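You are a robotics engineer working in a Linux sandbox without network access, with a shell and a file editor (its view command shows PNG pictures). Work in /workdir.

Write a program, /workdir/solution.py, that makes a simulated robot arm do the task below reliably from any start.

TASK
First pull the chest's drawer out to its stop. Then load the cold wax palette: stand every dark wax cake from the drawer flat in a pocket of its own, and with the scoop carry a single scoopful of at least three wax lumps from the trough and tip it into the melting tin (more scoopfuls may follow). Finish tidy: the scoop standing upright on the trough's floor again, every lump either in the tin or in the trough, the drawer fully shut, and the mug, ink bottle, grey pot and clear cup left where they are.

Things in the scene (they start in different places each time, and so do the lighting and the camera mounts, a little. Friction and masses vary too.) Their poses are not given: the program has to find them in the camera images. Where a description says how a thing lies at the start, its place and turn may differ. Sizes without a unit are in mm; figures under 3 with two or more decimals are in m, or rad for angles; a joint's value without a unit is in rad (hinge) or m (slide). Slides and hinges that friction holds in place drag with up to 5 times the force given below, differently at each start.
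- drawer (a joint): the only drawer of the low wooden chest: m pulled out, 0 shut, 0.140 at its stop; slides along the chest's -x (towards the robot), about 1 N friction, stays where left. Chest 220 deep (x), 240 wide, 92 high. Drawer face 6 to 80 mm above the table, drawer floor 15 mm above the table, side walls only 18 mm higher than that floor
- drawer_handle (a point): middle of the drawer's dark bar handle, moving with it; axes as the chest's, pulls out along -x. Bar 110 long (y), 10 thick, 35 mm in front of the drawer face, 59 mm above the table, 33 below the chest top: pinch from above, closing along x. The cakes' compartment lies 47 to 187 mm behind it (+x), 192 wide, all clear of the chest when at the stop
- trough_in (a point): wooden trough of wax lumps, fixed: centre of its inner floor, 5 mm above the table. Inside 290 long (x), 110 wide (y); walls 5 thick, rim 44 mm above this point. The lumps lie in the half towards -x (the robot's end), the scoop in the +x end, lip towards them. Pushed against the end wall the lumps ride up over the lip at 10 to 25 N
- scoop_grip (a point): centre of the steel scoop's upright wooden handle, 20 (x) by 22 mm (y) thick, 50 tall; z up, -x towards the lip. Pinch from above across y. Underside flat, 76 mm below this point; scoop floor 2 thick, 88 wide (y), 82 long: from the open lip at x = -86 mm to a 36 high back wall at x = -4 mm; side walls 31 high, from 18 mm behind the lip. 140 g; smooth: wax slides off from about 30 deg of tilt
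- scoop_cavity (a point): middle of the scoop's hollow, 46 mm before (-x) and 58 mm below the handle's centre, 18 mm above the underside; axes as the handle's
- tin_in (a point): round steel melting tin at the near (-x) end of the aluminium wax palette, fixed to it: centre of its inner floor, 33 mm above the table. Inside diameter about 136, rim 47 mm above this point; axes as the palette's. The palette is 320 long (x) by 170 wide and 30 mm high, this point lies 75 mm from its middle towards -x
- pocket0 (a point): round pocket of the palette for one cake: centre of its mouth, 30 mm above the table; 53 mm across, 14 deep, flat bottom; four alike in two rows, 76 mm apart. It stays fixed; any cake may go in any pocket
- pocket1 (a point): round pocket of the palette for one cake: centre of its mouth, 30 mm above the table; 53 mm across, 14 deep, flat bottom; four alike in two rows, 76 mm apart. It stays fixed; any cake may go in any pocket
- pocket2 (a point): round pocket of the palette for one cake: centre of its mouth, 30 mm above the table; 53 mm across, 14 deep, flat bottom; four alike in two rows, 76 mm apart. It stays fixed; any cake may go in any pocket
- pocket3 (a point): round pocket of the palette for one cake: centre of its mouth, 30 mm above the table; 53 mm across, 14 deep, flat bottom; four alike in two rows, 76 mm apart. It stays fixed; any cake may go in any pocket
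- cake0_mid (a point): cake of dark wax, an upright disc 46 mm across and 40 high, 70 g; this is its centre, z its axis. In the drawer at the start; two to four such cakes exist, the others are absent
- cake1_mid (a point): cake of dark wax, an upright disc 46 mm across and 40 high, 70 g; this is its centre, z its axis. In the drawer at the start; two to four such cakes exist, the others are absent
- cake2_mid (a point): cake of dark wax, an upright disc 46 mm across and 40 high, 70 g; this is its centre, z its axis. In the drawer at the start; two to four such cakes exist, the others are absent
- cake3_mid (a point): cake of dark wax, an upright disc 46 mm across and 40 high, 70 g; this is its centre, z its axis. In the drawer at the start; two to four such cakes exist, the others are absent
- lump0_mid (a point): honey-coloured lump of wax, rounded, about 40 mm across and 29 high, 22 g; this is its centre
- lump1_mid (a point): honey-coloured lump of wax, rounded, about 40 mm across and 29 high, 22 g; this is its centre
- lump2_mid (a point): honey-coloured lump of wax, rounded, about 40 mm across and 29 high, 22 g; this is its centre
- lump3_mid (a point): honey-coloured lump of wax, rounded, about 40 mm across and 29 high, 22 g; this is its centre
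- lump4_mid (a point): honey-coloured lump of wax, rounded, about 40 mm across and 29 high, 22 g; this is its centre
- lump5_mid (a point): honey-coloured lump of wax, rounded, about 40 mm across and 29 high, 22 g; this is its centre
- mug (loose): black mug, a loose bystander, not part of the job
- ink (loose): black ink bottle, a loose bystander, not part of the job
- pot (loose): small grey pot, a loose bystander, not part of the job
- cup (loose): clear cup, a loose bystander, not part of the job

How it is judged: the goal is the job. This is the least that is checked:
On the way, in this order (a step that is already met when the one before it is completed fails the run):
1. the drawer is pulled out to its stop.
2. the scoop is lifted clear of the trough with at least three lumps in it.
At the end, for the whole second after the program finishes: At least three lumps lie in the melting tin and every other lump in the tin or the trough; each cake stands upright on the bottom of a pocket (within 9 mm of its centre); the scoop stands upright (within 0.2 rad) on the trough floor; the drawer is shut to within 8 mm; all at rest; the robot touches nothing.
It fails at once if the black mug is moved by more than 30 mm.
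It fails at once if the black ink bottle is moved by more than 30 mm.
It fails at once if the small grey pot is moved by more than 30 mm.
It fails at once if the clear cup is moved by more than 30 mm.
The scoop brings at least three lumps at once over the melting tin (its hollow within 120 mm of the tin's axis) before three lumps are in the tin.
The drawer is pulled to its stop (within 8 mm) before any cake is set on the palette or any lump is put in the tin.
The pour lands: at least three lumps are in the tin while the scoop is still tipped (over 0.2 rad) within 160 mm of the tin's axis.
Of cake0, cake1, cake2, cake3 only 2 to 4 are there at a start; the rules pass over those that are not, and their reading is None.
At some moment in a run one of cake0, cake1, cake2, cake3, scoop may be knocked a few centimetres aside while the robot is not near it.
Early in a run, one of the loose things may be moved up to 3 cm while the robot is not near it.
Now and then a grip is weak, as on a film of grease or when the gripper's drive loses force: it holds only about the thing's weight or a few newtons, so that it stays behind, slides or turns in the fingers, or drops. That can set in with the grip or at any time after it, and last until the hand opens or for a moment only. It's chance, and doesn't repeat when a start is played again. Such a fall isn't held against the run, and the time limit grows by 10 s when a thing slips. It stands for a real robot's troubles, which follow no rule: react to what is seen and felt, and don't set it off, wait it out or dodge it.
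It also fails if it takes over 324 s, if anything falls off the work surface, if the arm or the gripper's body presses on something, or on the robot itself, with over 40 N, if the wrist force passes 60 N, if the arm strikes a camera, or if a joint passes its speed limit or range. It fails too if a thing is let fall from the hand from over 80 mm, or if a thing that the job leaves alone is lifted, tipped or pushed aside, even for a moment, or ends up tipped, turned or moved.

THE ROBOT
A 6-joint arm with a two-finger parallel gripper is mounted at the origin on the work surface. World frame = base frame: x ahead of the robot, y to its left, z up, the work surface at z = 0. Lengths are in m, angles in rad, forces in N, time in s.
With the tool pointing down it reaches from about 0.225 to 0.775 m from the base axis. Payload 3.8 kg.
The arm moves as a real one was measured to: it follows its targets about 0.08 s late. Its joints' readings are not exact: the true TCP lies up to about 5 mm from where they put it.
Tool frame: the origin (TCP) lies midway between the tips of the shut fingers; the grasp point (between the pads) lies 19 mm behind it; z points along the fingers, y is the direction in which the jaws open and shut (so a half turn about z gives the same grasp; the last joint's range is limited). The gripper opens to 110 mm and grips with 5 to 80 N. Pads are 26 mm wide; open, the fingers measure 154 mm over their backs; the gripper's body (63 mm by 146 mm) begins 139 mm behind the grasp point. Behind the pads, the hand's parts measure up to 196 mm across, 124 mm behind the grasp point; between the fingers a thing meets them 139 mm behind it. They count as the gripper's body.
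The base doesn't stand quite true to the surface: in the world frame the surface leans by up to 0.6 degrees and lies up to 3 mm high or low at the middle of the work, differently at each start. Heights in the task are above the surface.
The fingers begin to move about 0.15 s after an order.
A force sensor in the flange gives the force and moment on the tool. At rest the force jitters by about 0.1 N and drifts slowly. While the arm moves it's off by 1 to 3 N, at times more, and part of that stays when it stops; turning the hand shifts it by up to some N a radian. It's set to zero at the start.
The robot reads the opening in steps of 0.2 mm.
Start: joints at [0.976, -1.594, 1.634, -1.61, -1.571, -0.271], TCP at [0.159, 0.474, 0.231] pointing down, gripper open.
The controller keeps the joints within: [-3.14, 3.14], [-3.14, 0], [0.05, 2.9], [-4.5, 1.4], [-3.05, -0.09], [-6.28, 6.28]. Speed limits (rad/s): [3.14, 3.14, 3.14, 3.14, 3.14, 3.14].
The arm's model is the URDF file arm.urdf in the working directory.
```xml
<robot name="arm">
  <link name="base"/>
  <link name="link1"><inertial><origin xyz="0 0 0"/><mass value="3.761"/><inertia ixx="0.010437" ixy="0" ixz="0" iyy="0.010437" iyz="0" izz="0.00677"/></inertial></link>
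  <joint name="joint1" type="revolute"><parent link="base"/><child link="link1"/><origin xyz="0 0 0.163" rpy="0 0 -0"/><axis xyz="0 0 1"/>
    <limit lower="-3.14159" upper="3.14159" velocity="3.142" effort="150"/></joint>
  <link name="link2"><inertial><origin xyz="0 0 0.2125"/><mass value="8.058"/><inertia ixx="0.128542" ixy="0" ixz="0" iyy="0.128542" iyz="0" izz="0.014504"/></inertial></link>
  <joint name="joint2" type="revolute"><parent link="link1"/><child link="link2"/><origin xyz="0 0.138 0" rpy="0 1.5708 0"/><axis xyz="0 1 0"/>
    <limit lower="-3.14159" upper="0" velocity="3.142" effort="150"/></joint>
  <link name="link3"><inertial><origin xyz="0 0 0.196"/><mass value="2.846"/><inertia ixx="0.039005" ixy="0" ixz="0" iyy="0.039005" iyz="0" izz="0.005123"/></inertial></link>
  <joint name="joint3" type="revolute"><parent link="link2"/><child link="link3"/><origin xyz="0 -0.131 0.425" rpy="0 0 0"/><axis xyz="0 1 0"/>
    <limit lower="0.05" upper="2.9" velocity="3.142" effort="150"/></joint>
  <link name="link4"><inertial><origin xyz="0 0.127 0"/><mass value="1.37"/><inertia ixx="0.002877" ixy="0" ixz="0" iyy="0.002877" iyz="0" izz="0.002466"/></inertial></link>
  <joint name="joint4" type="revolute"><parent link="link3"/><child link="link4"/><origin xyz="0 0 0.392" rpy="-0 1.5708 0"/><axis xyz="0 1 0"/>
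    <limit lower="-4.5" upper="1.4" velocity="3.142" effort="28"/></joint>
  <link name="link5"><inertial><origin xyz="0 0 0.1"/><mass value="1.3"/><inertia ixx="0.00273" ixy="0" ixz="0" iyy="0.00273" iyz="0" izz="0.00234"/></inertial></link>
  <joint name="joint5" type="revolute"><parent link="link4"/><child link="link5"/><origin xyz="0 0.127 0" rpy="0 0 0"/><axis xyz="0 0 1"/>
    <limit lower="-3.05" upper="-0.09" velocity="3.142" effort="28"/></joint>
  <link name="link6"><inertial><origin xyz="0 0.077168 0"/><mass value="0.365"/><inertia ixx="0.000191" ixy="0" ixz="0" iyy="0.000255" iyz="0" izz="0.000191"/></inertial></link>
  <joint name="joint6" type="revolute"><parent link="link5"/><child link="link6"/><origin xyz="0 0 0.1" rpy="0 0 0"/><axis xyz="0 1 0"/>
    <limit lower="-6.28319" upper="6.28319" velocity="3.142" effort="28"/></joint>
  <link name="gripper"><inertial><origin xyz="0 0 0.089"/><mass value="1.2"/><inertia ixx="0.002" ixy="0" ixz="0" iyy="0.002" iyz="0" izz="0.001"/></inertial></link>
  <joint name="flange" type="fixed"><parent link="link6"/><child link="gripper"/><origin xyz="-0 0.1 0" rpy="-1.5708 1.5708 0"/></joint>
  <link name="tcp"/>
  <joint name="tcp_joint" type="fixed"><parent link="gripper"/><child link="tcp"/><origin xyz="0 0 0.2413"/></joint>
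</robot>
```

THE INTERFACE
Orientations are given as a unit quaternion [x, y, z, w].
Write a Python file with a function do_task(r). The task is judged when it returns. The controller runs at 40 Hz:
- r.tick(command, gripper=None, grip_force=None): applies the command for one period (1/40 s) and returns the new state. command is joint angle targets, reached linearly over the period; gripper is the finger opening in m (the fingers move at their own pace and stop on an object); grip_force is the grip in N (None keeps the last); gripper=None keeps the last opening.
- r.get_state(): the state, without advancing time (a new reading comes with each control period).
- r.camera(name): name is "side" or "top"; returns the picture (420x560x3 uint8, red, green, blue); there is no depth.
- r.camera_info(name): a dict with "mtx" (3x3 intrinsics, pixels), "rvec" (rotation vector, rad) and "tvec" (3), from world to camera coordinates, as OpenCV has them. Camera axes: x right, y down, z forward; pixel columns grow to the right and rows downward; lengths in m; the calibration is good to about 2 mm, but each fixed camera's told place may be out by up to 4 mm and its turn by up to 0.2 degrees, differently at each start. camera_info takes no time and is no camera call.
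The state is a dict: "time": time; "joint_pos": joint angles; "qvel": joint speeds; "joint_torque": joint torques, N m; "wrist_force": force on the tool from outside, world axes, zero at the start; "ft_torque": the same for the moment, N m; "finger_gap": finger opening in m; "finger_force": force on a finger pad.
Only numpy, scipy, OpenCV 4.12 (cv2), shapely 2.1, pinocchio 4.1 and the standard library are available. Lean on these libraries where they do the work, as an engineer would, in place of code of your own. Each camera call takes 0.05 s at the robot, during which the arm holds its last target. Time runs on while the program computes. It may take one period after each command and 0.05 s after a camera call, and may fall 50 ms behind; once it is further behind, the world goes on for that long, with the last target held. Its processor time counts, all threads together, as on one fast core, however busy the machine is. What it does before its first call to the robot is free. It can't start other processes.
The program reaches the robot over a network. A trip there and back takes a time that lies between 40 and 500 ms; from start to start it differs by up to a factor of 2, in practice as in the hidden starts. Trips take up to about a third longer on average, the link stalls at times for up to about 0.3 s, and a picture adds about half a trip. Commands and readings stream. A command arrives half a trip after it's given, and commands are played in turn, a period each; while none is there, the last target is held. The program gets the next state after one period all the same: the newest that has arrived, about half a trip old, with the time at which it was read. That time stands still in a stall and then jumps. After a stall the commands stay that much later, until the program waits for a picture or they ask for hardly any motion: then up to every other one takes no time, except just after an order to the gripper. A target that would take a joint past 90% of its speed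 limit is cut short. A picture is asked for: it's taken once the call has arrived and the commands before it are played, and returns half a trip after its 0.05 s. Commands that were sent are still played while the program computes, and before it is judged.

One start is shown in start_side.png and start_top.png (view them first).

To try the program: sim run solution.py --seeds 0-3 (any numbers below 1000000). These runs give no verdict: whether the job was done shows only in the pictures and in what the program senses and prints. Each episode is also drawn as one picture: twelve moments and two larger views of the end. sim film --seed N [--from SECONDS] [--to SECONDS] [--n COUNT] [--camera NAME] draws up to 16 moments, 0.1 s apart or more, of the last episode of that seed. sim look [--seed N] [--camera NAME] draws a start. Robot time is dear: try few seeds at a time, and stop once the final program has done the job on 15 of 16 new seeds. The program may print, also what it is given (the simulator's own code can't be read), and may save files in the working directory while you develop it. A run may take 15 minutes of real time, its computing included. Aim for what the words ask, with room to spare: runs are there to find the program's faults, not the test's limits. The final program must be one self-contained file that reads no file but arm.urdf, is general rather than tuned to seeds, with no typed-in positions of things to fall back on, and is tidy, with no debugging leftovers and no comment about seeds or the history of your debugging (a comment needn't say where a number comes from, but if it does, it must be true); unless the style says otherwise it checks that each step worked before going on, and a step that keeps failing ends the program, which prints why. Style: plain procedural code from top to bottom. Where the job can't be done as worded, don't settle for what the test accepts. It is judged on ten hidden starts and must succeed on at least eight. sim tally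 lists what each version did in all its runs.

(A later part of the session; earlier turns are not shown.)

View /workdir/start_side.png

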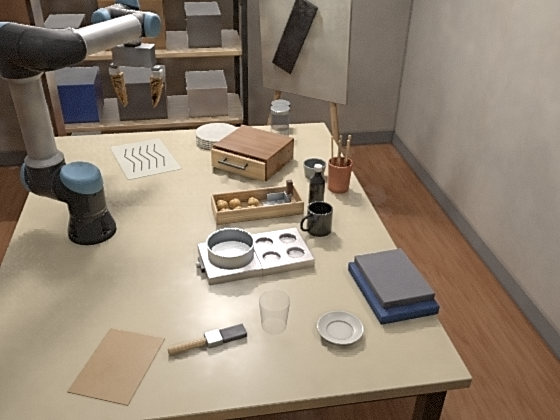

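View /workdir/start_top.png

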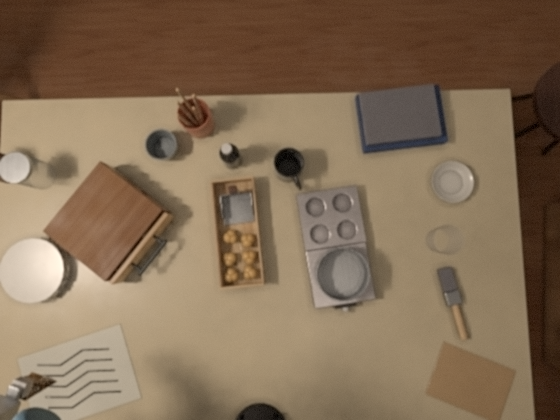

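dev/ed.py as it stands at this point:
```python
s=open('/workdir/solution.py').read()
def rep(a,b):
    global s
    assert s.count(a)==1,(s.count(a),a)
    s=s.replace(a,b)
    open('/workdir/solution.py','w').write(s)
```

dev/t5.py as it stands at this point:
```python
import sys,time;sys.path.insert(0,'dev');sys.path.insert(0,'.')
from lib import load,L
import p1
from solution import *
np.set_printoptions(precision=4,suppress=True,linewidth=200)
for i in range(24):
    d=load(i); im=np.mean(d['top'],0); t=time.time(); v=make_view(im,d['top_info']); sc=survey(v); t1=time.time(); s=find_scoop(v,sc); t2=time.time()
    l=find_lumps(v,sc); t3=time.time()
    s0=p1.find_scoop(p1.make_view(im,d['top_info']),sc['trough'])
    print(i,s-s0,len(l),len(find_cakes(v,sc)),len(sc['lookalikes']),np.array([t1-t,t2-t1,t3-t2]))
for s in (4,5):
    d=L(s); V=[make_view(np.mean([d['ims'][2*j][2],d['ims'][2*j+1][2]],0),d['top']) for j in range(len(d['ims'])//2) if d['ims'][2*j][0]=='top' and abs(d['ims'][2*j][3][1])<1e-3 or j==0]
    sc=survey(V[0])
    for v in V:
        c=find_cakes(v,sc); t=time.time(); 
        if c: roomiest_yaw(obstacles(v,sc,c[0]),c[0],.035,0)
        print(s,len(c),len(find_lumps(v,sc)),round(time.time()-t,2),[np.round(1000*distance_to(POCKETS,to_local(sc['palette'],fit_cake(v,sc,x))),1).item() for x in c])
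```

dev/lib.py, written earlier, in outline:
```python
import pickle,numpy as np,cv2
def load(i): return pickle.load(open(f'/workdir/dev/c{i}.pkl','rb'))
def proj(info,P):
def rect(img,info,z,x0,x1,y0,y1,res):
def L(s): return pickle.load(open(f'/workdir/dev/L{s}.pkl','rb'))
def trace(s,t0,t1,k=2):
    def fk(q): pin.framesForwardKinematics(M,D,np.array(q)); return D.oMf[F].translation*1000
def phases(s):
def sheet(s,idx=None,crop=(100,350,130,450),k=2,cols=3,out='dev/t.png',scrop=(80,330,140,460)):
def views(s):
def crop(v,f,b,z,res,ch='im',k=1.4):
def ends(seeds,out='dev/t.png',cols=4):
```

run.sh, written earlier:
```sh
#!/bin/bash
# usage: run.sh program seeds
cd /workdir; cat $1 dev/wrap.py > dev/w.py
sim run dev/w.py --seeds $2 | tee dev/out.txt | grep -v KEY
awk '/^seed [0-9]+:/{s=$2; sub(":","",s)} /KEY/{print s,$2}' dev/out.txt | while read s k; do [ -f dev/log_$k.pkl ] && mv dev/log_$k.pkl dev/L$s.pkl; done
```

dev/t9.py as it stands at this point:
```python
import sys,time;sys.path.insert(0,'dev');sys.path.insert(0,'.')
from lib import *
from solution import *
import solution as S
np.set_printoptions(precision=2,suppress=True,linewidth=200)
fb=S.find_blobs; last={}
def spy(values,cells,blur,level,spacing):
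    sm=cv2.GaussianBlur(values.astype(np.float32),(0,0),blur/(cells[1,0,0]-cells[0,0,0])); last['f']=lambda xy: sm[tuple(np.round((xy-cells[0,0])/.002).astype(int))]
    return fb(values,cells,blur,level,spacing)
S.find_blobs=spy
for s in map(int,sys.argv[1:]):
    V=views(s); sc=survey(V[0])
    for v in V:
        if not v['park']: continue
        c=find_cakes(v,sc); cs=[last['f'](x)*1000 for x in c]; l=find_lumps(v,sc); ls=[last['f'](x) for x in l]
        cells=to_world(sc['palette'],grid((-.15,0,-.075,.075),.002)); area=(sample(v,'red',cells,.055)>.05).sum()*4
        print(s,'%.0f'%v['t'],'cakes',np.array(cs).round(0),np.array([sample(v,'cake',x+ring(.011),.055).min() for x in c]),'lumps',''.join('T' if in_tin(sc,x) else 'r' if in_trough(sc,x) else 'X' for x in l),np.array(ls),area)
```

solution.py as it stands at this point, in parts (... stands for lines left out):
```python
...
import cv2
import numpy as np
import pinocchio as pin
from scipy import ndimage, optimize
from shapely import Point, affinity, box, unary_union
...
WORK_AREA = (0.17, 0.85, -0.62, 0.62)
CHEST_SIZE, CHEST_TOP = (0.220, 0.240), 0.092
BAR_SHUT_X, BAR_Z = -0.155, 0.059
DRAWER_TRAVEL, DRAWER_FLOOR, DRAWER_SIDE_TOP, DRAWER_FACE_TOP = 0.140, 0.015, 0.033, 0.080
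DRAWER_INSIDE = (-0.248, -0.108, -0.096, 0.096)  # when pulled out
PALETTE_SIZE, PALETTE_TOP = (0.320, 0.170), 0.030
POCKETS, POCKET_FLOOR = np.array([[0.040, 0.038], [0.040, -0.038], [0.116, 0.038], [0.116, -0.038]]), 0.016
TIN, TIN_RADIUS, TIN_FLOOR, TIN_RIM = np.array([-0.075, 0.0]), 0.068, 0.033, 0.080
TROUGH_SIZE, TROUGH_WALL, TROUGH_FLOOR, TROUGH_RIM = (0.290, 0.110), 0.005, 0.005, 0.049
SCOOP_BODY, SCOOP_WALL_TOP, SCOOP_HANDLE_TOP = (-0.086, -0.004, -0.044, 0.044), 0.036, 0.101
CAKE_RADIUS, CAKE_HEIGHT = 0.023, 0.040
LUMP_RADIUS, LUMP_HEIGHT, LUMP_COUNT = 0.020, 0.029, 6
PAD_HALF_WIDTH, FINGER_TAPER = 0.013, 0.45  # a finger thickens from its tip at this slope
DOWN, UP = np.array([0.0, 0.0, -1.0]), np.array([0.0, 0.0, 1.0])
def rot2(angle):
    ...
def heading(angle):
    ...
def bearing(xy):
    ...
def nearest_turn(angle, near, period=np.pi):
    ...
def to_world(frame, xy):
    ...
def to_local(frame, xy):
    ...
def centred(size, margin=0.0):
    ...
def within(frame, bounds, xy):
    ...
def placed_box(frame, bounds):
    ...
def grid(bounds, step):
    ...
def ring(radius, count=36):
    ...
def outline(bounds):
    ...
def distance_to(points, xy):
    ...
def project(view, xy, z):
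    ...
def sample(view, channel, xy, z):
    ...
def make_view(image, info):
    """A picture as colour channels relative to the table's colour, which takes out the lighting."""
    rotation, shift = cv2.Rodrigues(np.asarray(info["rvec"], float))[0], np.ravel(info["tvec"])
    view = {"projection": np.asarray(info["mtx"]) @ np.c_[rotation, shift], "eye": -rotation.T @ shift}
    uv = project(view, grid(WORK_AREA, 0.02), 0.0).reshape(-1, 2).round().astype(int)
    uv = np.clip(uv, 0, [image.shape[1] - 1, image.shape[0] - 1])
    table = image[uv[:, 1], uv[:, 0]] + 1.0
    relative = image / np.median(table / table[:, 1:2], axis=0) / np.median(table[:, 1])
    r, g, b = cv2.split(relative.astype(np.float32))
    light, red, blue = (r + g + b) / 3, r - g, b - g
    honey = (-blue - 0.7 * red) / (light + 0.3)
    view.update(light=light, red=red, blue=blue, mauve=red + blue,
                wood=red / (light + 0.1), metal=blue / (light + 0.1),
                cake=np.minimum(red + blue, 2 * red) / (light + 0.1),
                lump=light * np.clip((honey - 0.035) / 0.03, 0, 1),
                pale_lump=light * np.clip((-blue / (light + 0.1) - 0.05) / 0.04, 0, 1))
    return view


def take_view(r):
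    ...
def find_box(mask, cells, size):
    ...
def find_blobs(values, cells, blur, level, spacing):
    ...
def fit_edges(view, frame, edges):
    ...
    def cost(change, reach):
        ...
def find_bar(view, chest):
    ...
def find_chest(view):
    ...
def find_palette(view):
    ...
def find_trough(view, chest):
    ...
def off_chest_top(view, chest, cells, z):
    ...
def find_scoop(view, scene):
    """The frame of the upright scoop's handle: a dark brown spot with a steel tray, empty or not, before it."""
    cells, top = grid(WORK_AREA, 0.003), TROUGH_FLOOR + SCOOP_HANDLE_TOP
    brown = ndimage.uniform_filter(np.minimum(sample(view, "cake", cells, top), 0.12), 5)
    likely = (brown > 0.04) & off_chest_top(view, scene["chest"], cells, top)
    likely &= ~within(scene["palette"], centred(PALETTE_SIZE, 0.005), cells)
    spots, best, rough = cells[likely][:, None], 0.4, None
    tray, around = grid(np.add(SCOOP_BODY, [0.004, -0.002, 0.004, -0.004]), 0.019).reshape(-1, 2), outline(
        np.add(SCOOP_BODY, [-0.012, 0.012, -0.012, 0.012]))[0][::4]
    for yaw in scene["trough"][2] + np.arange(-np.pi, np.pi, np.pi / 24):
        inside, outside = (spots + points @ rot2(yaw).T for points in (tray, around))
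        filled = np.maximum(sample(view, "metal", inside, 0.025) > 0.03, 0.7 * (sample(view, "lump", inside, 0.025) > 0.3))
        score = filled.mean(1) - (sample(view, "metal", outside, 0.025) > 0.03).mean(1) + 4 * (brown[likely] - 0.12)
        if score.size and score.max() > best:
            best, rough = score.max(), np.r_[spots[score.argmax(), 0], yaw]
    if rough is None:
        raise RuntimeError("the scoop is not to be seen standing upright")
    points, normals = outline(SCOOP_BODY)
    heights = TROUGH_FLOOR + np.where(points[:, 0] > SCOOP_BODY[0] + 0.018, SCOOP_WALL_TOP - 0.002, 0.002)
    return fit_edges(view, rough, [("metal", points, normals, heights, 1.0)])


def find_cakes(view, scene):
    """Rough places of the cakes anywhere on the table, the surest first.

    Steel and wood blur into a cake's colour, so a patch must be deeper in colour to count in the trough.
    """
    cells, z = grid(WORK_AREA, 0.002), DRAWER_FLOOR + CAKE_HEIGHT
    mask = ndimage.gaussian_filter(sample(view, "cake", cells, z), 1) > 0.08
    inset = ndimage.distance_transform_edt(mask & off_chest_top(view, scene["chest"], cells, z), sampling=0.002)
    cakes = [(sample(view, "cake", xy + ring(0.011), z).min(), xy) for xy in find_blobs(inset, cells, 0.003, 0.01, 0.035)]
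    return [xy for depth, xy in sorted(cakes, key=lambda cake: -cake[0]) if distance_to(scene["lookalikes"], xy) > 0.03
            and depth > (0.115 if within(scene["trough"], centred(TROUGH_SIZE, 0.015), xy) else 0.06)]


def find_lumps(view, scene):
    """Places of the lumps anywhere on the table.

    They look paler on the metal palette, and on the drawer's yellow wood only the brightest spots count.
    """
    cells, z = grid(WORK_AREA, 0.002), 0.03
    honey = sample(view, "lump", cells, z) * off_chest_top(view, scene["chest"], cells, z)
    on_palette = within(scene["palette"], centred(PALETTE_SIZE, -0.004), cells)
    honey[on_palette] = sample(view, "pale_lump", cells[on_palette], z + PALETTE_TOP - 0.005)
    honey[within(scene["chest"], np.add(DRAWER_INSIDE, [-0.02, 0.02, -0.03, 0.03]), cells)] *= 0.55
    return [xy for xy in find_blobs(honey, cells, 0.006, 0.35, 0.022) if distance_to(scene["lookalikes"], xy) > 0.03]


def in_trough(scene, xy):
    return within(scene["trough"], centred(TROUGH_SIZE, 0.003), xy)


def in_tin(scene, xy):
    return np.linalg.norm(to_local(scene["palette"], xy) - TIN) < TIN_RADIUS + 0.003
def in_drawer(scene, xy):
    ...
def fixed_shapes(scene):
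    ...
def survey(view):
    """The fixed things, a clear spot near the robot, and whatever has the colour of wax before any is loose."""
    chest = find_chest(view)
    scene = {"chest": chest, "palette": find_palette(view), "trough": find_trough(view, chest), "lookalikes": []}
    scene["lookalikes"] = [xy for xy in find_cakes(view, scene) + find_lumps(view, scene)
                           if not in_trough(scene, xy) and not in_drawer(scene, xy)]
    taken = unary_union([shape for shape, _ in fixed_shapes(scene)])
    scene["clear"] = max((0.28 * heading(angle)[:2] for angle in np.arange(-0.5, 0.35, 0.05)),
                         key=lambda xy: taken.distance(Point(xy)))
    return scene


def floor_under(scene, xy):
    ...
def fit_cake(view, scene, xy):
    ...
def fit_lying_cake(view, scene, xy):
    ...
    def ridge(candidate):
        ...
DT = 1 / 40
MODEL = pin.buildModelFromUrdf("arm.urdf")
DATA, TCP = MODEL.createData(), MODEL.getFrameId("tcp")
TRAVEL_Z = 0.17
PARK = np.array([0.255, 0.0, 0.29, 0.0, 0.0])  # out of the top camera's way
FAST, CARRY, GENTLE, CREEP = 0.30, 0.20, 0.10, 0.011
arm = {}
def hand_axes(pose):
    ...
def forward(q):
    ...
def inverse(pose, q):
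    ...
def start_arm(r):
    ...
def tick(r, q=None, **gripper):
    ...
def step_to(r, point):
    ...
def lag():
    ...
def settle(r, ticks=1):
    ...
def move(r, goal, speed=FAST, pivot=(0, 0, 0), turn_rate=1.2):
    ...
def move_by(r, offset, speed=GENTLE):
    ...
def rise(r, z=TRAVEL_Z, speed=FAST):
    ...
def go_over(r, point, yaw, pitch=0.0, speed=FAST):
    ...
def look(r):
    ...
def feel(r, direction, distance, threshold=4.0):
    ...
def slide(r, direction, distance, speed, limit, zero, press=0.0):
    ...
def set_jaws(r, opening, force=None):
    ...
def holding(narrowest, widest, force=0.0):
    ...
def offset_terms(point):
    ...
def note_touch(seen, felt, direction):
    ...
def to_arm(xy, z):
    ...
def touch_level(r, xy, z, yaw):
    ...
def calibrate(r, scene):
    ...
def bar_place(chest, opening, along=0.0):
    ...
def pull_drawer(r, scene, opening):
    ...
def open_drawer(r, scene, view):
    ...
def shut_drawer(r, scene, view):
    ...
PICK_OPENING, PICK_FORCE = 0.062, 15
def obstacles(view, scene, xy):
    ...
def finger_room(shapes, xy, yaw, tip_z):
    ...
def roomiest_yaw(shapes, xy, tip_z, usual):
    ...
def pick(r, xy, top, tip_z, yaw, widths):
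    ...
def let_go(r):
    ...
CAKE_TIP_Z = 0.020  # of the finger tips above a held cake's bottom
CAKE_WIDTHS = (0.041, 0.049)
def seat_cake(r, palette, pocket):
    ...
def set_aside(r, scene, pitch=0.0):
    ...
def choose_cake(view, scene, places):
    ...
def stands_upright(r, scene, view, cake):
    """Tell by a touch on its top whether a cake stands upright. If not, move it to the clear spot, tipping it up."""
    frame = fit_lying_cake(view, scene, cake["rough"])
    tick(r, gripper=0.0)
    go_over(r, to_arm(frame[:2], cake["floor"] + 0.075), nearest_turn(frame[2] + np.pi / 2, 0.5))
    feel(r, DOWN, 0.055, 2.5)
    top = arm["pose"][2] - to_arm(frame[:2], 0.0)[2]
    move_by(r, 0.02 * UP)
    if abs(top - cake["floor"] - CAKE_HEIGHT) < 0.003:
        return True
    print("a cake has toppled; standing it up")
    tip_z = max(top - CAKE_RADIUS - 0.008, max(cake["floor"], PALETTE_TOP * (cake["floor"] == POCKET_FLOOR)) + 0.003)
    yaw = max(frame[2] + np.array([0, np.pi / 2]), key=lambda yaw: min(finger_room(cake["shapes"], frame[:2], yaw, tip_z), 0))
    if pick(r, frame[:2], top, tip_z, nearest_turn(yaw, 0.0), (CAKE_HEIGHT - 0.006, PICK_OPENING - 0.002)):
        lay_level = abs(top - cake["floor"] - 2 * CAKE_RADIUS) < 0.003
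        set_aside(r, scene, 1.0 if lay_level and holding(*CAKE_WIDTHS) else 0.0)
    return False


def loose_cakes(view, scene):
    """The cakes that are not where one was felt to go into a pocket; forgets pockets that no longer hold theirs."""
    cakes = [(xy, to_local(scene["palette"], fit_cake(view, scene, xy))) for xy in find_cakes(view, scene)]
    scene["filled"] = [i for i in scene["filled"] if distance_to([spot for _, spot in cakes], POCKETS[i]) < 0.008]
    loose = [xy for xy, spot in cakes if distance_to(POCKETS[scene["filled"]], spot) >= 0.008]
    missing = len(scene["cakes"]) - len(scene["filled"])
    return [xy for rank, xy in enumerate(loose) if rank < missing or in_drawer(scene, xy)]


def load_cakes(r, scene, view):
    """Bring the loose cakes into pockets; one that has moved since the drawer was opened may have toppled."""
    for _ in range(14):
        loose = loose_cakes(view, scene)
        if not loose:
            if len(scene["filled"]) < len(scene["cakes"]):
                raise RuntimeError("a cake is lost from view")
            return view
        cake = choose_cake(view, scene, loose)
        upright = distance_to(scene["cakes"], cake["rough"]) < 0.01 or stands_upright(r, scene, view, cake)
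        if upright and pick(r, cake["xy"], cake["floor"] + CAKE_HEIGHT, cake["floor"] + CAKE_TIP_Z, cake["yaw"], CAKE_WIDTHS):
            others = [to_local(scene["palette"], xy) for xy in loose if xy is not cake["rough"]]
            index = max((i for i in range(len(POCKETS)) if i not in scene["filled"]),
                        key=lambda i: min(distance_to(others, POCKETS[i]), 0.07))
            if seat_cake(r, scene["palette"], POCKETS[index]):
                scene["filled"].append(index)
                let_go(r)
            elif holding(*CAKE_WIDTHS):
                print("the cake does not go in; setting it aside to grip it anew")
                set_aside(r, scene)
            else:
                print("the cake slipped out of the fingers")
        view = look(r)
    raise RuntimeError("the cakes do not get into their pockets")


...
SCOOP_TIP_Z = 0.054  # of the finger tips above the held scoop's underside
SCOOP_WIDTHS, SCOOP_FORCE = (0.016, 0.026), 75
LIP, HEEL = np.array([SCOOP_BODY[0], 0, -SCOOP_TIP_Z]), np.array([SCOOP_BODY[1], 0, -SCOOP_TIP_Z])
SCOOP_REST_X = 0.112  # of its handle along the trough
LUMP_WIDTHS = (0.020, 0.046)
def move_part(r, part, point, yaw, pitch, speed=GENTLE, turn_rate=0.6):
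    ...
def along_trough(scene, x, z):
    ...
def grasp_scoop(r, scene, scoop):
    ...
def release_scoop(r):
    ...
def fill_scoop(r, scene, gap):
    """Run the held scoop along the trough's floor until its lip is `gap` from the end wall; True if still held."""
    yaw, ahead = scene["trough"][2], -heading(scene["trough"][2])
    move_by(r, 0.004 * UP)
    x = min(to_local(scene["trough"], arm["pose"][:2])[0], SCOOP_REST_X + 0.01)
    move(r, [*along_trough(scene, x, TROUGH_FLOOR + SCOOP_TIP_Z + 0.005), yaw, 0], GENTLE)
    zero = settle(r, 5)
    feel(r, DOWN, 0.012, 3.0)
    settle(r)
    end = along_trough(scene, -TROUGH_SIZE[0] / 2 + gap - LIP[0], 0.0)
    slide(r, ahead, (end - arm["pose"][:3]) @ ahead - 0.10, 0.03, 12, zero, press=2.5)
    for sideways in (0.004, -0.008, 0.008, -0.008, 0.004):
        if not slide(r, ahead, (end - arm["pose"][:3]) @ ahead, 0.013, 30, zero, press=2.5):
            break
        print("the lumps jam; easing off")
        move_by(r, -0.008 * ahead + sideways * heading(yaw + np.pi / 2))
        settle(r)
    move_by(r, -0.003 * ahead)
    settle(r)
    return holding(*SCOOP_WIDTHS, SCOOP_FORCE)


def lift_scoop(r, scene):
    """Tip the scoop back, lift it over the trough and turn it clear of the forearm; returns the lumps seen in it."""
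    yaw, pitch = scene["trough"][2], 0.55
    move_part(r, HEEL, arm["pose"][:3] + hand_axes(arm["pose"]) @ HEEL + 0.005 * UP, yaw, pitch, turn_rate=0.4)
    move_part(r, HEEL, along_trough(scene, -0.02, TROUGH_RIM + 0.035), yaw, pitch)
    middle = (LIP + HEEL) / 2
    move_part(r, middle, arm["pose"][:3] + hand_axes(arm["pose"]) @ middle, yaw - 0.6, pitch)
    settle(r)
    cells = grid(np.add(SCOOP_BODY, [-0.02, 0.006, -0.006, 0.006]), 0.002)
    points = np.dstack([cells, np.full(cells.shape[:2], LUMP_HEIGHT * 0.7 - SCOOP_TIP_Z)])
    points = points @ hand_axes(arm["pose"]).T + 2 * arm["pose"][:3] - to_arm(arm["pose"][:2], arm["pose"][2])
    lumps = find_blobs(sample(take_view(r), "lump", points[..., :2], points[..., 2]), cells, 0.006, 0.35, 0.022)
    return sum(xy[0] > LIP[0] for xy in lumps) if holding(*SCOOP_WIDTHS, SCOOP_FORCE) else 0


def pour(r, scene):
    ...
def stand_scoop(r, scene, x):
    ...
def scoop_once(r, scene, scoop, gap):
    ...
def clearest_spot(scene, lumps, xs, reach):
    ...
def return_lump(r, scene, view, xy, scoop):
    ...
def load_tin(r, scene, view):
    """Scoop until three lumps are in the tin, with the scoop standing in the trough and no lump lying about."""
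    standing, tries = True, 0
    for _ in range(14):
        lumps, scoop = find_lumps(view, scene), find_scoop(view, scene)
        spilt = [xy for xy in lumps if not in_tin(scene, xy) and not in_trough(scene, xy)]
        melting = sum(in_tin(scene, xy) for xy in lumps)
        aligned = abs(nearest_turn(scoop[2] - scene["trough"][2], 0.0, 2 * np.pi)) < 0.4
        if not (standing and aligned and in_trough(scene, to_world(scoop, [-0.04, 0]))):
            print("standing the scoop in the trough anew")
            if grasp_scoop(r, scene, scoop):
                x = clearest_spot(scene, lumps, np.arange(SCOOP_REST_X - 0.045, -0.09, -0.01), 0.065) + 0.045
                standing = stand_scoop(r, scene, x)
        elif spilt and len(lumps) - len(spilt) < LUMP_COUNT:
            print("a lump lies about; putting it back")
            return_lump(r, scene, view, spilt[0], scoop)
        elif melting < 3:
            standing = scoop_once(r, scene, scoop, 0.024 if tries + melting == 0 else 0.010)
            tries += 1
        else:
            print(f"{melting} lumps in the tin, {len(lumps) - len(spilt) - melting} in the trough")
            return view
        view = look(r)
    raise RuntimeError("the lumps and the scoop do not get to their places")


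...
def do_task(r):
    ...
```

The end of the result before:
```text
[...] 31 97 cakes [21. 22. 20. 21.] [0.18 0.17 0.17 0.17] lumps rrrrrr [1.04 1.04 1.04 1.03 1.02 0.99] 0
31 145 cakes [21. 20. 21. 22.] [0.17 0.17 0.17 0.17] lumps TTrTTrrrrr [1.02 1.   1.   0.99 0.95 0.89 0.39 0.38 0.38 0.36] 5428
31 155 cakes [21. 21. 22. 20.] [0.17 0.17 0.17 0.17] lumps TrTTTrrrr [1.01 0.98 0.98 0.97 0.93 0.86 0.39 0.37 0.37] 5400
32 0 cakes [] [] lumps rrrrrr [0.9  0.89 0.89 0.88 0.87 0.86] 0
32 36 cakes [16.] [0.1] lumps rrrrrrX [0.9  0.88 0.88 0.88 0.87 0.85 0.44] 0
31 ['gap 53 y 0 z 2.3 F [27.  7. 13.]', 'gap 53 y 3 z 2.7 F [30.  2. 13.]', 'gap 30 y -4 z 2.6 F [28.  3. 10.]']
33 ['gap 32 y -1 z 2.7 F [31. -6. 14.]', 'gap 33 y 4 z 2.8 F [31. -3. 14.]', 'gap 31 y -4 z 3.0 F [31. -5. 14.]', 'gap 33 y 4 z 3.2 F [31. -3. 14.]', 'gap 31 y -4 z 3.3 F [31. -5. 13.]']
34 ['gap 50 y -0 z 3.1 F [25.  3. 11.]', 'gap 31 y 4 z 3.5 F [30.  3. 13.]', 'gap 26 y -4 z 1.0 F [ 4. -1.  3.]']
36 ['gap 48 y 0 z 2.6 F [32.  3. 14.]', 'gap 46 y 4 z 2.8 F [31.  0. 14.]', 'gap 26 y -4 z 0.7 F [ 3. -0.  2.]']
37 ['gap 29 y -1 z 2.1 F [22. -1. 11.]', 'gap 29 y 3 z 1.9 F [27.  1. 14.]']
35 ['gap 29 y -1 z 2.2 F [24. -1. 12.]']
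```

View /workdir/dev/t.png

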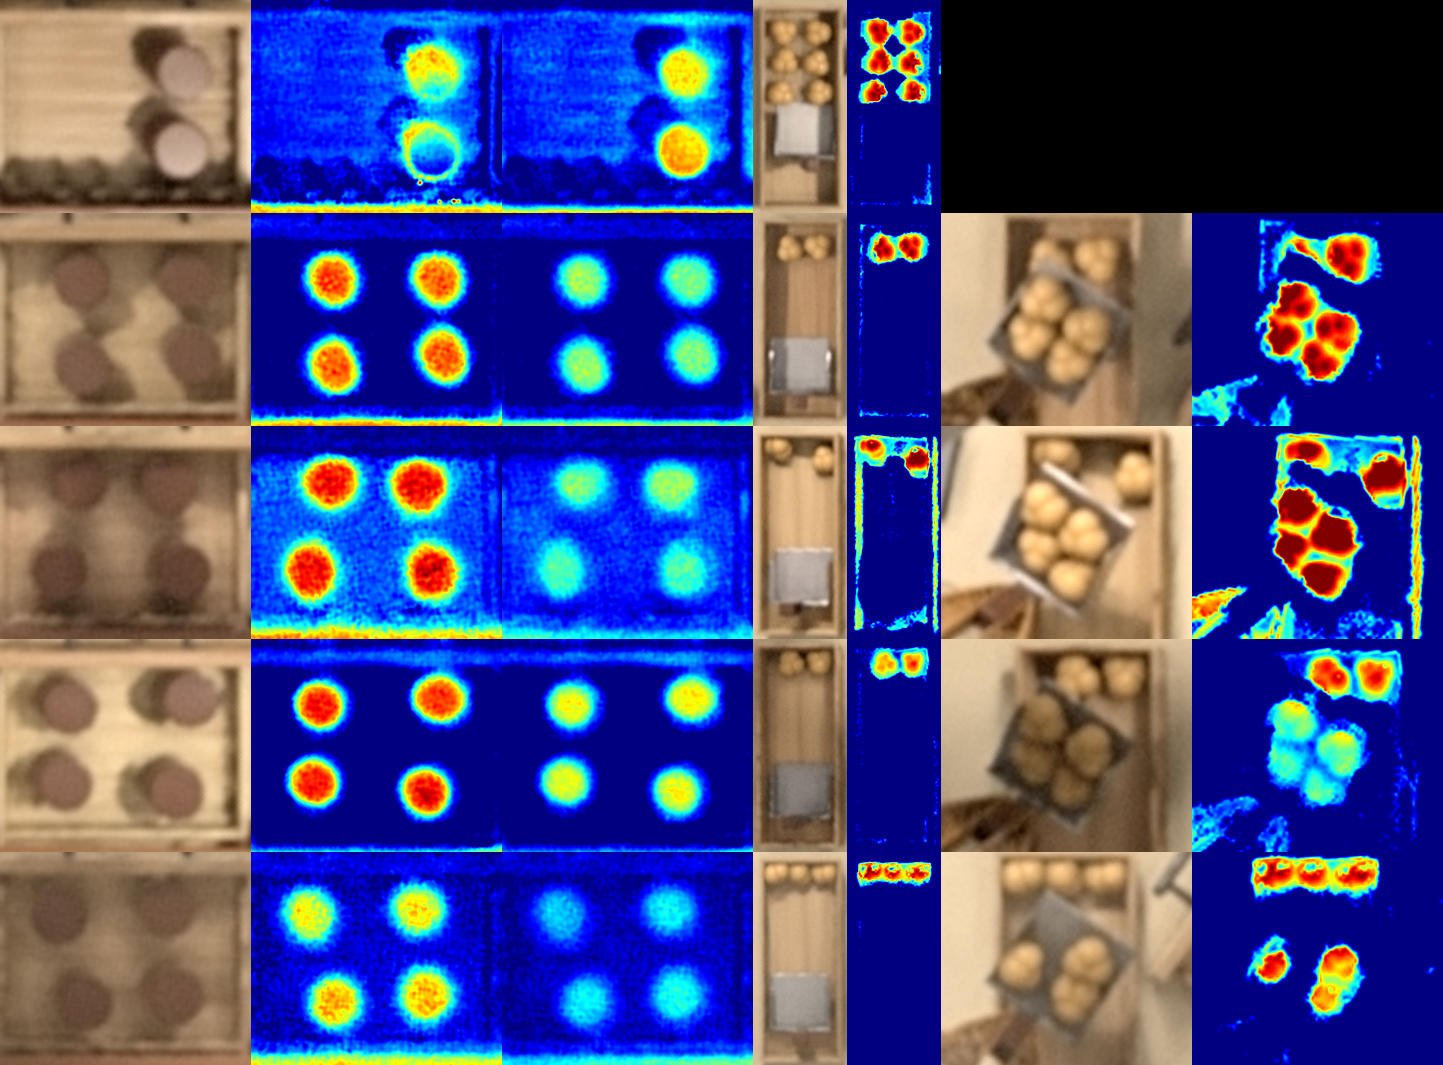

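```bash
cd /workdir; python3 - <<'E'
import sys; sys.path.insert(0,'dev')
import ed
from ed import rep
s=ed.s
a=s.index("def find_cakes"); b=s.index("def in_trough")
rep(s[a:b],'''def cake_colour(view, scene, xy, z):
    """How mauve a place looks, leaving out bare metal.

    Gloss makes a cake's top look like metal, which is allowed for except by the steel scoop in the trough.
    """
    gloss = np.select([in_drawer(scene, xy), within(scene["trough"], centred(TROUGH_SIZE, 0.015), xy)], [1.0, 0.0], 0.06)
    wood, metal = sample(view, "wood", xy, z), sample(view, "metal", xy, z)
    return np.minimum(wood + metal, 2 * wood + gloss)


def find_cakes(view, scene):
    """Rough places of the cakes anywhere on the table, the surest first.

    Steel and wood blur into a cake's colour, so a patch must be deeper in colour to count in the trough.
    """
    cells, z = grid(WORK_AREA, 0.002), DRAWER_FLOOR + CAKE_HEIGHT
    colour = ndimage.gaussian_filter(cake_colour(view, scene, cells, z), 1)
    mask = (colour > 0.075) & off_chest_top(view, scene["chest"], cells, z)
    places = find_blobs(ndimage.distance_transform_edt(mask, sampling=0.002), cells, 0.003, 0.0105, 0.035)
    cakes = [(np.percentile(cake_colour(view, scene, xy + ring(0.011), z), 10), xy) for xy in places]
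    return [xy for depth, xy in sorted(cakes, key=lambda cake: -cake[0])
            if depth > (0.125 if in_trough(scene, xy) else 0.08) and distance_to(scene["lookalikes"], xy) > 0.03]


def find_lumps(view, scene):
    """Places of the lumps anywhere on the table, the surest first.

    They look paler on the metal palette; away from it and the trough only the brighter spots count.
    """
    cells, z = grid(WORK_AREA, 0.002), 0.03
    on_palette = within(scene["palette"], centred(PALETTE_SIZE, -0.004), cells)
    by_drawer = within(scene["chest"], np.add(DRAWER_INSIDE, [-0.02, 0.02, -0.03, 0.03]), cells)
    honey = sample(view, "lump", cells, z) * np.select([in_trough(scene, cells), by_drawer], [1.0, 0.55], 0.7)
    honey[on_palette] = sample(view, "pale_lump", cells[on_palette], z + PALETTE_TOP - 0.005)
    places = find_blobs(honey * off_chest_top(view, scene["chest"], cells, z), cells, 0.006, 0.35, 0.022)
    return [xy for xy in places if distance_to(scene["lookalikes"], xy) > 0.03]


''')
rep('''                cake=np.minimum(red + blue, 2 * red) / (light + 0.1),
''','''                brown=np.minimum(red + blue, 2 * red) / (light + 0.1),
''')
rep('sample(view, "cake", cells, top)','sample(view, "brown", cells, top)')
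s=ed.s
a=s.index("def loose_cakes"); b=s.index("def load_cakes")
rep(s[a:b],'''def loose_cakes(view, scene):
    """The cakes that are not where one was felt to go into a pocket; forgets pockets that no longer hold theirs."""
    places = find_cakes(view, scene)
    centres = [to_local(scene["palette"], fit_cake(view, scene, xy)) for xy in places]

    def still_filled(pocket):
        spots = to_world(scene["palette"], pocket + ring(0.01))
        now, empty = (sample(seen, "wood", spots, POCKET_FLOOR + CAKE_HEIGHT).mean() for seen in (view, scene["start"]))
        return now > empty + 0.04 and not 0.009 < distance_to(centres, pocket) < 0.03

    scene["filled"] = [i for i in scene["filled"] if still_filled(POCKETS[i])]
    loose = [xy for xy, centre in zip(places, centres) if distance_to(POCKETS[scene["filled"]], centre) > 0.009]
    missing = len(scene["cakes"]) - len(scene["filled"])
    return [xy for rank, xy in enumerate(loose) if rank < missing or in_drawer(scene, xy)]


''')
rep('''"trough": find_trough(view, chest), "lookalikes": []}''','''"trough": find_trough(view, chest),
             "start": view, "lookalikes": []}''')
rep('''    for sideways in (0.004, -0.008, 0.008, -0.008, 0.004):
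        if not slide(r, ahead, (end - arm["pose"][:3]) @ ahead, 0.013, 30, zero, press=2.5):
            break
        print("the lumps jam; easing off")
        move_by(r, -0.008 * ahead + sideways * heading(yaw + np.pi / 2))
''','''    for sideways in (0.004, -0.008, 0.008, -0.008, 0.008, -0.008, 0.008, -0.004):  # wriggle when the lumps jam
        slide(r, ahead, (end - arm["pose"][:3]) @ ahead, 0.013, 30, zero, press=2.5)
        if (end - arm["pose"][:3]) @ ahead < 0.011:
            break
        move_by(r, -0.008 * ahead + sideways * heading(yaw + np.pi / 2))
''')
rep('''cells, 0.006, 0.35, 0.022)
    return sum(xy[0] > LIP[0] for xy in lumps) if holding''','''cells, 0.006, 0.22, 0.022)
    inside = [x for x, y in lumps if LIP[0] < x < HEEL[0] - 0.006 and abs(y) < SCOOP_BODY[3] - 0.006]
    return len(inside) if holding''')
rep('''        lumps, scoop = find_lumps(view, scene), find_scoop(view, scene)
''','''        lumps, scoop = find_lumps(view, scene)[:LUMP_COUNT], find_scoop(view, scene)
''')
rep('''        melting = sum(in_tin(scene, xy) for xy in lumps)
''','''        melting, left = (sum(inside(scene, xy) for xy in lumps) for inside in (in_tin, in_trough))
''')
rep('''        elif spilt and len(lumps) - len(spilt) < LUMP_COUNT:''','''        elif spilt:''')
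rep('''        elif melting < 3:''','''        elif melting < 3 <= left or melting == 0:''')
rep('''{len(lumps) - len(spilt) - melting} in the trough''','''{left} in the trough''')
rep("0.024 if tries + melting == 0 else 0.010","0.024 if tries + melting == 0 else 0.004")
E
sed -i "s/np.array(\[sample(v,'cake',x+ring(.011),.055).min() for x in c\])/np.array([np.percentile(cake_colour(v,sc,x+ring(.011),.055),10) for x in c])/" dev/t9.py
python3 dev/t9.py 0 4 20 30 31 32 33 34 35 36 37 8 7| cut -c1-170 | awk '{c[$1]++; if (c[$1]<=2 || /T/ || $1==8) print}'; python3 dev/t5.py 2>/dev/null| head -24 | cut -c1-40 | tr '\n' '|'; python3 -c "
import sys;sys.path.insert(0,'dev')
from lib import *
d=L(37)['log']; t=[st['time'] for q,st,n in d if 'let_go<pick' in n][0]; trace(37,t-4.8,t,10)"
```

```text
0 0 cakes [] [] lumps rrrrrr [0.94 0.93 0.9  0.9  0.86 0.83] 0
0 29 cakes [18. 20. 20. 18.] [0.16 0.16 0.16 0.16] lumps rrrrrr [0.91 0.9  0.87 0.87 0.85 0.83] 0
0 133 cakes [22. 23. 23. 23.] [0.17 0.17 0.17 0.17] lumps TTTTrr [0.94 0.93 0.88 0.87 0.82 0.75] 5372
4 0 cakes [] [] lumps rrrrrr [0.95 0.95 0.94 0.94 0.93 0.93] 0
4 30 cakes [17. 16. 16.] [0.16 0.16 0.15] lumps rrrrrr [0.97 0.97 0.97 0.95 0.95 0.95] 0
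4 101 cakes [23. 24. 24.] [0.17 0.17 0.17] lumps TrTTrT [0.97 0.97 0.96 0.94 0.93 0.92] 5944
4 111 cakes [24. 24. 23.] [0.17 0.17 0.17] lumps TrTTrT [0.96 0.96 0.95 0.94 0.92 0.87] 5916
4 122 cakes [24. 24. 23.] [0.17 0.17 0.17] lumps rTTTTr [0.96 0.95 0.95 0.93 0.92 0.92] 5928
20 0 cakes [] [] lumps rrrrrr [0.89 0.89 0.87 0.86 0.84 0.82] 0
20 32 cakes [17. 17. 17.] [0.17 0.17 0.17] lumps rrrrrr [0.94 0.92 0.91 0.9  0.88 0.85] 0
20 128 cakes [21. 21. 20.] [0.16 0.14 0.12] lumps TTTTrr [0.99 0.98 0.98 0.95 0.91 0.88] 4624
30 0 cakes [] [] lumps rrrrrr [0.9  0.88 0.88 0.86 0.86 0.83] 0
30 35 cakes [17. 16. 17. 17.] [0.15 0.15 0.14 0.14] lumps rrrrrr [0.91 0.9  0.89 0.86 0.86 0.84] 0
30 144 cakes [21. 20. 20. 19.] [0.17 0.16 0.16 0.14] lumps TTrTrT [0.94 0.93 0.92 0.91 0.9  0.9 ] 5036
30 155 cakes [21. 20. 20. 19.] [0.17 0.16 0.16 0.14] lumps TTrTrT [0.92 0.92 0.9  0.9  0.89 0.88] 5024
31 0 cakes [] [] lumps rrrrrr [0.99 0.99 0.98 0.97 0.96 0.93] 0
31 36 cakes [21. 20. 21. 19.] [0.16 0.16 0.16 0.16] lumps rrrrrr [1.04 1.03 1.03 1.02 1.01 0.98] 0
31 145 cakes [23. 23. 23. 24.] [0.18 0.17 0.17 0.17] lumps TTrTTrrrr [1.02 1.   1.   0.99 0.95 0.89 0.38 0.38 0.37] 5428
31 155 cakes [23. 23. 23. 24.] [0.18 0.18 0.18 0.17] lumps TrTTTrrr [1.01 0.98 0.98 0.97 0.93 0.86 0.38 0.36] 5400
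32 0 cakes [] [] lumps rrrrrr [0.9  0.89 0.89 0.88 0.87 0.86] 0
32 36 cakes [20. 20.] [0.12 0.12] lumps rrrrrr [0.9  0.88 0.88 0.88 0.87 0.85] 0
33 0 cakes [] [] lumps rrrrrr [0.93 0.92 0.91 0.88 0.87 0.84] 0
33 36 cakes [16. 16. 16. 17.] [0.16 0.16 0.15 0.15] lumps rrrrrr [0.76 0.72 0.71 0.68 0.66 0.66] 0
33 155 cakes [24. 24. 23. 22.] [0.18 0.17 0.17 0.17] lumps TTTrTr [0.9  0.86 0.85 0.74 0.73 0.68] 4960
33 167 cakes [24. 24. 24. 22.] [0.17 0.17 0.17 0.17] lumps TTTTrr [0.9  0.9  0.86 0.75 0.74 0.67] 4972
34 0 cakes [] [] lumps rrrrrr [0.9  0.89 0.87 0.83 0.82 0.8 ] 0
34 35 cakes [20. 19. 18. 18.] [0.15 0.14 0.13 0.13] lumps rrrrrr [0.9  0.86 0.86 0.82 0.81 0.79] 0
34 151 cakes [19. 19. 19. 18.] [0.13 0.13 0.13 0.12] lumps TTTTrr [0.93 0.9  0.89 0.84 0.82 0.77] 4788
34 162 cakes [19. 19. 19. 18.] [0.14 0.13 0.13 0.12] lumps TTTTrr [0.91 0.89 0.88 0.83 0.82 0.75] 4828
35 0 cakes [] [] lumps rrrrrr [0.93 0.9  0.89 0.89 0.88 0.87] 0
35 35 cakes [17. 18. 16. 16.] [0.13 0.13 0.11 0.11] lumps rrrrrr [0.9  0.9  0.9  0.9  0.89 0.88] 0
35 154 cakes [22. 21. 22. 22.] [0.15 0.14 0.14 0.13] lumps TTTrrr [0.97 0.95 0.92 0.83 0.81 0.75] 3024
35 165 cakes [22. 22. 22. 22.] [0.15 0.14 0.14 0.14] lumps TTTrrr [0.96 0.95 0.91 0.8  0.78 0.72] 3008
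36 0 cakes [] [] lumps rrrrrr [0.87 0.85 0.84 0.83 0.82 0.82] 0
36 36 cakes [20. 18.] [0.15 0.15] lumps rrrrrr [0.88 0.87 0.85 0.85 0.83 0.83] 0
36 115 cakes [21. 20.] [0.15 0.15] lumps TTTrrT [0.92 0.89 0.89 0.88 0.82 0.82] 4272
36 126 cakes [20. 21.] [0.15 0.15] lumps TTTrTr [0.91 0.88 0.88 0.87 0.81 0.81] 4272
37 0 cakes [] [] lumps rrrrrr [0.87 0.86 0.86 0.85 0.8  0.79] 0
37 34 cakes [19. 22. 20. 22.] [0.16 0.16 0.15 0.15] lumps rrrrrr [0.87 0.87 0.86 0.85 0.81 0.8 ] 0
37 149 cakes [22. 22. 21. 22.] [0.17 0.17 0.17 0.17] lumps TTTrrT [0.92 0.91 0.88 0.87 0.82 0.79] 4988
37 161 cakes [21. 21. 22. 22.] [0.17 0.17 0.17 0.17] lumps TTTrrT [0.9  0.89 0.86 0.85 0.8  0.77] 4952
8 0 cakes [] [] lumps rrrrrr [0.87 0.87 0.86 0.85 0.83 0.83] 0
8 34 cakes [19. 18. 18.] [0.17 0.16 0.16] lumps rrrrrr [0.91 0.91 0.88 0.88 0.86 0.85] 0
8 45 cakes [18. 18. 19.] [0.16 0.16 0.15] lumps rrrrrr [0.91 0.91 0.89 0.88 0.86 0.86] 0
8 61 cakes [18. 20. 19.] [0.17 0.16 0.15] lumps rrrrrr [0.91 0.91 0.88 0.88 0.87 0.86] 0
8 70 cakes [18. 19. 19.] [0.17 0.16 0.15] lumps rrrrrr [0.92 0.91 0.89 0.89 0.86 0.86] 0
8 80 cakes [19. 19. 19.] [0.16 0.15 0.15] lumps rrrrrrX [0.91 0.91 0.88 0.88 0.87 0.86 0.4 ] 0
8 103 cakes [19. 16. 20.] [0.16 0.16 0.16] lumps rrrrrrX [0.91 0.91 0.88 0.88 0.87 0.86 0.41] 0
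8 124 cakes [19. 19. 20.] [0.17 0.16 0.16] lumps rrrrrrX [0.91 0.91 0.88 0.88 0.87 0.86 0.41] 0
8 147 cakes [19. 19. 15.] [0.17 0.16 0.13] lumps rrrrrr [0.92 0.92 0.89 0.89 0.87 0.86] 0
8 171 cakes [20. 16. 19.] [0.16 0.16 0.16] lumps rrrrrr [0.91 0.91 0.89 0.89 0.87 0.87] 0
8 193 cakes [19. 20. 19.] [0.17 0.16 0.15] lumps rrrrrr [0.91 0.9  0.89 0.89 0.86 0.86] 0
7 0 cakes [13.] [0.13] lumps rrrrrr [0.9  0.89 0.88 0.87 0.85 0.83] 0
7 35 cakes [23. 21. 22.] [0.17 0.17 0.17] lumps rrrrrr [0.89 0.88 0.87 0.87 0.85 0.82] 0
0 [0.0002 0.0007 0.0071] 6 0 1 [0.3707 0|1 [ 0.0001  0.0003 -0.0003] 6 0 1 [0.348|2 [ 0.0002  0.0005 -0.0015] 6 0 1 [0.371|3 [-0.0006  0.0004 -0.0106] 6 1 1 [0.378|4 [0.0011 0.0011 0.0153] 6 0 1 [0.3831 0|5 [ 0.0002 -0.0007 -0.0033] 6 0 1 [0.376|6 [ 0.0006 -0.0004 -0.0097] 6 0 1 [0.377|7 [-0.0001  0.0001 -0.027 ] 6 1 1 [0.372|8 [0.0001 0.0003 0.003 ] 6 0 1 [0.3699 0|9 [ 0.0001 -0.0001  0.0002] 6 0 1 [0.378|10 [ 0.0001  0.0005 -0.0018] 6 0 1 [0.37|11 [ 0.0001 -0.0003 -0.0036] 6 0 1 [0.38|12 [0.     0.0006 0.    ] 6 0 1 [0.3927 |13 [-0.      0.0011  0.007 ] 6 0 1 [0.38|14 [0.0003 0.0001 0.0023] 6 0 1 [0.3827 |15 [ 0.0011 -0.0019 -0.0307] 6 0 1 [0.39|16 [0.     0.0004 0.0022] 6 0 1 [0.3831 |17 [ 0.0001 -0.0004 -0.0034] 6 0 1 [0.38|18 [ 0.0002 -0.0004  0.0002] 6 0 1 [0.38|19 [ 0.0001 -0.0001 -0.0005] 6 0 1 [0.37|20 [ 0.0001 -0.0003 -0.0039] 6 0 1 [0.38|21 [ 0.0001 -0.0003 -0.005 ] 6 0 1 [0.37|22 [-0.0001 -0.     -0.    ] 6 0 1 [0.38|23 [ 0.0002  0.0006 -0.004 ] 6 0 1 [0.38|35.33 [544.8 177.  189.3] [498.9 148.7 205.6] [ 2.6  0.8 -0.5] 61.9 0.0 move<go_over<pick<load_cakes
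35.58 [595.  207.7 171.9] [576.8 196.6 177.8] [ 1.   1.2 -0.3] 61.9 0.0 move<go_over<pick<load_cakes
35.83 [600.3 211.  167.1] [599.9 210.8 169.8] [ 0.5 -0.3 -0.4] 61.9 0.0 move<go_over<pick<load_cakes
36.08 [600.3 211.   85.8] [601.3 211.1 134.9] [ 0.6 -0.9  1.6] 61.9 0.0 move<go_over<pick<load_cakes
36.33 [600.3 210.9  60. ] [599.4 210.8  61.2] [-0.8 -0.2 -2.8] 61.9 0.0 settle<feel<pick<load_cakes
36.58 [600.3 210.9  60. ] [600.3 210.9  59.9] [-0.4 -0.1  0.3] 61.9 0.0 settle<feel<pick<load_cakes
36.83 [600.3 210.9  58. ] [600.4 211.   59.4] [-0.1  0.   0.3] 61.9 0.0 step_to<feel<pick<load_cakes
37.08 [600.3 210.9  55.3] [600.3 210.9  56.7] [ 0.2 -0.2 -0.1] 61.9 0.0 step_to<feel<pick<load_cakes
37.33 [600.3 210.9  52.5] [600.3 210.9  53.9] [ 0.2 -0.1  0.3] 61.9 0.0 step_to<feel<pick<load_cakes
37.58 [600.3 210.9  49.8] [600.3 210.9  51.2] [ 0.  -0.1  0.1] 61.9 0.0 step_to<feel<pick<load_cakes
37.83 [600.3 210.9  47. ] [600.3 210.9  48.4] [ 0.6 -0.   0.7] 61.9 0.0 step_to<feel<pick<load_cakes
38.08 [600.3 210.9  44.3] [600.3 211.   45.7] [ 0.2 -0.3  0.5] 61.9 0.0 step_to<feel<pick<load_cakes
38.33 [600.3 210.9  41.5] [600.3 211.   42.9] [-0.3 -0.3  0.4] 61.9 0.0 step_to<feel<pick<load_cakes
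38.58 [600.3 210.9  38.8] [600.3 211.   40.2] [-0.3 -0.8  0.3] 61.9 0.0 step_to<feel<pick<load_cakes
38.83 [600.3 210.9  36. ] [600.3 211.   37.4] [-0.5 -0.2 -0.2] 61.9 0.0 step_to<feel<pick<load_cakes
39.08 [600.3 210.9  35. ] [600.3 210.9  35. ] [-0.4  0.6 -0. ] 61.9 0.0 settle<feel<pick<load_cakes
39.33 [600.3 210.9  35. ] [600.3 210.9  35. ] [-0.5  0.5  0.3] 61.9 0.0 set_jaws<pick<load_cakes<do_task
39.58 [600.3 210.9  35. ] [600.3 211.   35. ] [-0.6  0.5  0. ] 52.5 0.0 set_jaws<pick<load_cakes<do_task
39.83 [600.3 210.9  35. ] [600.3 210.9  35. ] [-0.8  0.5  0.3] 43.3 15.0 set_jaws<pick<load_cakes<do_task
40.08 [600.3 210.9  35. ] [600.3 210.9  35. ] [-0.9  0.5  0.4] 44.7 3.1 set_jaws<pick<load_cakes<do_task
```

```bash
cd /workdir; python3 - <<'E'
import sys; sys.path.insert(0,'dev')
import ed
from ed import rep
rep('''    missing = len(scene["cakes"]) - len(scene["filled"])
    return [xy for rank, xy in enumerate(loose) if rank < missing or in_drawer(scene, xy)]
''','''    waiting = [xy for xy in loose if in_drawer(scene, xy)]
    strays = sorted((xy for xy in loose if not in_drawer(scene, xy)), key=lambda xy: in_trough(scene, xy))
    return waiting + strays[:max(len(scene["cakes"]) - len(scene["filled"]) - len(waiting), 0)]
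''')
rep('''    go_over(r, to_arm(frame[:2], cake["floor"] + 0.075), nearest_turn(frame[2] + np.pi / 2, 0.5))
    feel(r, DOWN, 0.055, 2.5)
''','''    above = SCOOP_HANDLE_TOP + 0.01 if in_trough(scene, frame[:2]) else 0.075
    go_over(r, to_arm(frame[:2], cake["floor"] + above), nearest_turn(frame[2] + np.pi / 2, 0.5))
    feel(r, DOWN, above - 0.02, 2.5)
''')
E
cat > dev/inj_scoop.py <<'E'

_tick0 = tick
_inj = dict(count=0, cur=None, done=False)
def tick(r, q=None, **g):
    import sys
    f = sys._getframe(1); names = []
    while f: names.append(f.f_code.co_name); f = f.f_back
    where, at, opening, ticks = PLAN
    if where in names and not _inj['done']:
        _inj['count'] += 1
        if _inj['count'] == at:
            print('INJECT', PLAN, arm['state']['time']); g = dict(gripper=opening); _inj.update(cur=ticks, done=True)
    if _inj['cur'] is not None:
        _inj['cur'] -= 1
        if _inj['cur'] == 0: g = dict(gripper=0.004); _inj['cur'] = None
    return _tick0(r, q, **g)
def do_task(r):
    start_arm(r); view = take_view(r); scene = survey(view); calibrate(r, scene)
    try: load_tin(r, scene, look(r))
    except RuntimeError as e: print('stopped', e)
E
i=0; for p in "('fill_scoop',330,0.03,30)" "('lift_scoop',75,0.0225,8)" "('pour',65,0.0225,6)" "('pour',65,0.035,20)"; do s=$((40+i)); (cat solution.py dev/inj_scoop.py; echo "PLAN=$p") > dev/a.py; dev/run.sh dev/a.py $s; i=$((i+1)); done
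```

```text
seed 40: ran (242.25 s, 3.67 s of it while the program computed)
  peaks (forces smoothed over 0.04 s; joint_speed as a share of its limit): {'wrist_N': 25.99, 'joint_speed': 0.5}
  printed:
    no firm grip on the scoop
    INJECT ('fill_scoop', 330, 0.03, 30) 54.575
    the grip on the scoop gave way
    standing the scoop in the trough anew
    no firm grip on the scoop
    standing the scoop in the trough anew
    no firm grip on the scoop
    standing the scoop in the trough anew
    no firm grip on the scoop
    standing the scoop in the trough anew
    no firm grip on the scoop
    standing the scoop in the trough anew
    no firm grip on the scoop
    standing the scoop in the trough anew
    no firm grip on the scoop
    standing the scoop in the trough anew
    no firm grip on the scoop
    standing the scoop in the trough anew
    no firm grip on the scoop
    standing the scoop in the trough anew
    no firm grip on the scoop
    standing the scoop in the trough anew
    no firm grip on the scoop
    standing the scoop in the trough anew
    no firm grip on the scoop
    standing the scoop in the trough anew
    no firm grip on the scoop
    stopped the lumps and the scoop do not get to their places
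seed 40 drawn, picture: /workdir/pics/film_53_40.png
1 run
seed 41: ran (243.54 s, 4.1 s of it while the program computed)
  peaks (forces smoothed over 0.04 s; joint_speed as a share of its limit): {'wrist_N': 20.42, 'joint_speed': 0.51}
  printed:
    standing the scoop in the trough anew
    no firm grip on the scoop
    standing the scoop in the trough anew
    no firm grip on the scoop
    standing the scoop in the trough anew
    no firm grip on the scoop
    standing the scoop in the trough anew
    no firm grip on the scoop
    standing the scoop in the trough anew
    no firm grip on the scoop
    standing the scoop in the trough anew
    no firm grip on the scoop
    standing the scoop in the trough anew
    no firm grip on the scoop
    standing the scoop in the trough anew
    no firm grip on the scoop
    standing the scoop in the trough anew
    no firm grip on the scoop
    standing the scoop in the trough anew
    no firm grip on the scoop
    standing the scoop in the trough anew
    no firm grip on the scoop
    standing the scoop in the trough anew
    no firm grip on the scoop
    standing the scoop in the trough anew
    no firm grip on the scoop
    standing the scoop in the trough anew
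    no firm grip on the scoop
    stopped the lumps and the scoop do not get to their places
seed 41 drawn, picture: /workdir/pics/film_54_41.png
1 run
seed 42: ran (91.08 s, 1.24 s of it while the program computed)
  peaks (forces smoothed over 0.04 s; joint_speed as a share of its limit): {'wrist_N': 35.0, 'joint_speed': 0.65}
  printed:
    2 lumps in the scoop
    standing the scoop in the trough anew
    no firm grip on the scoop
    standing the scoop in the trough anew
    no firm grip on the scoop
    stopped the scoop is not to be seen standing upright
seed 42 drawn, picture: /workdir/pics/film_55_42.png
1 run
seed 43: ran (124.0 s, 3.28 s of it while the program computed)
  peaks (forces smoothed over 0.04 s; joint_speed as a share of its limit): {'wrist_N': 32.89, 'joint_speed': 0.68}
  printed:
    4 lumps in the scoop
    INJECT ('pour', 65, 0.035, 20) 53.0917
    standing the scoop in the trough anew
    no firm grip on the scoop
    standing the scoop in the trough anew
    no firm grip on the scoop
    standing the scoop in the trough anew
    no firm grip on the scoop
    standing the scoop in the trough anew
    no firm grip on the scoop
    stopped the scoop is not to be seen standing upright
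seed 43 drawn, picture: /workdir/pics/film_56_43.png
1 run
```

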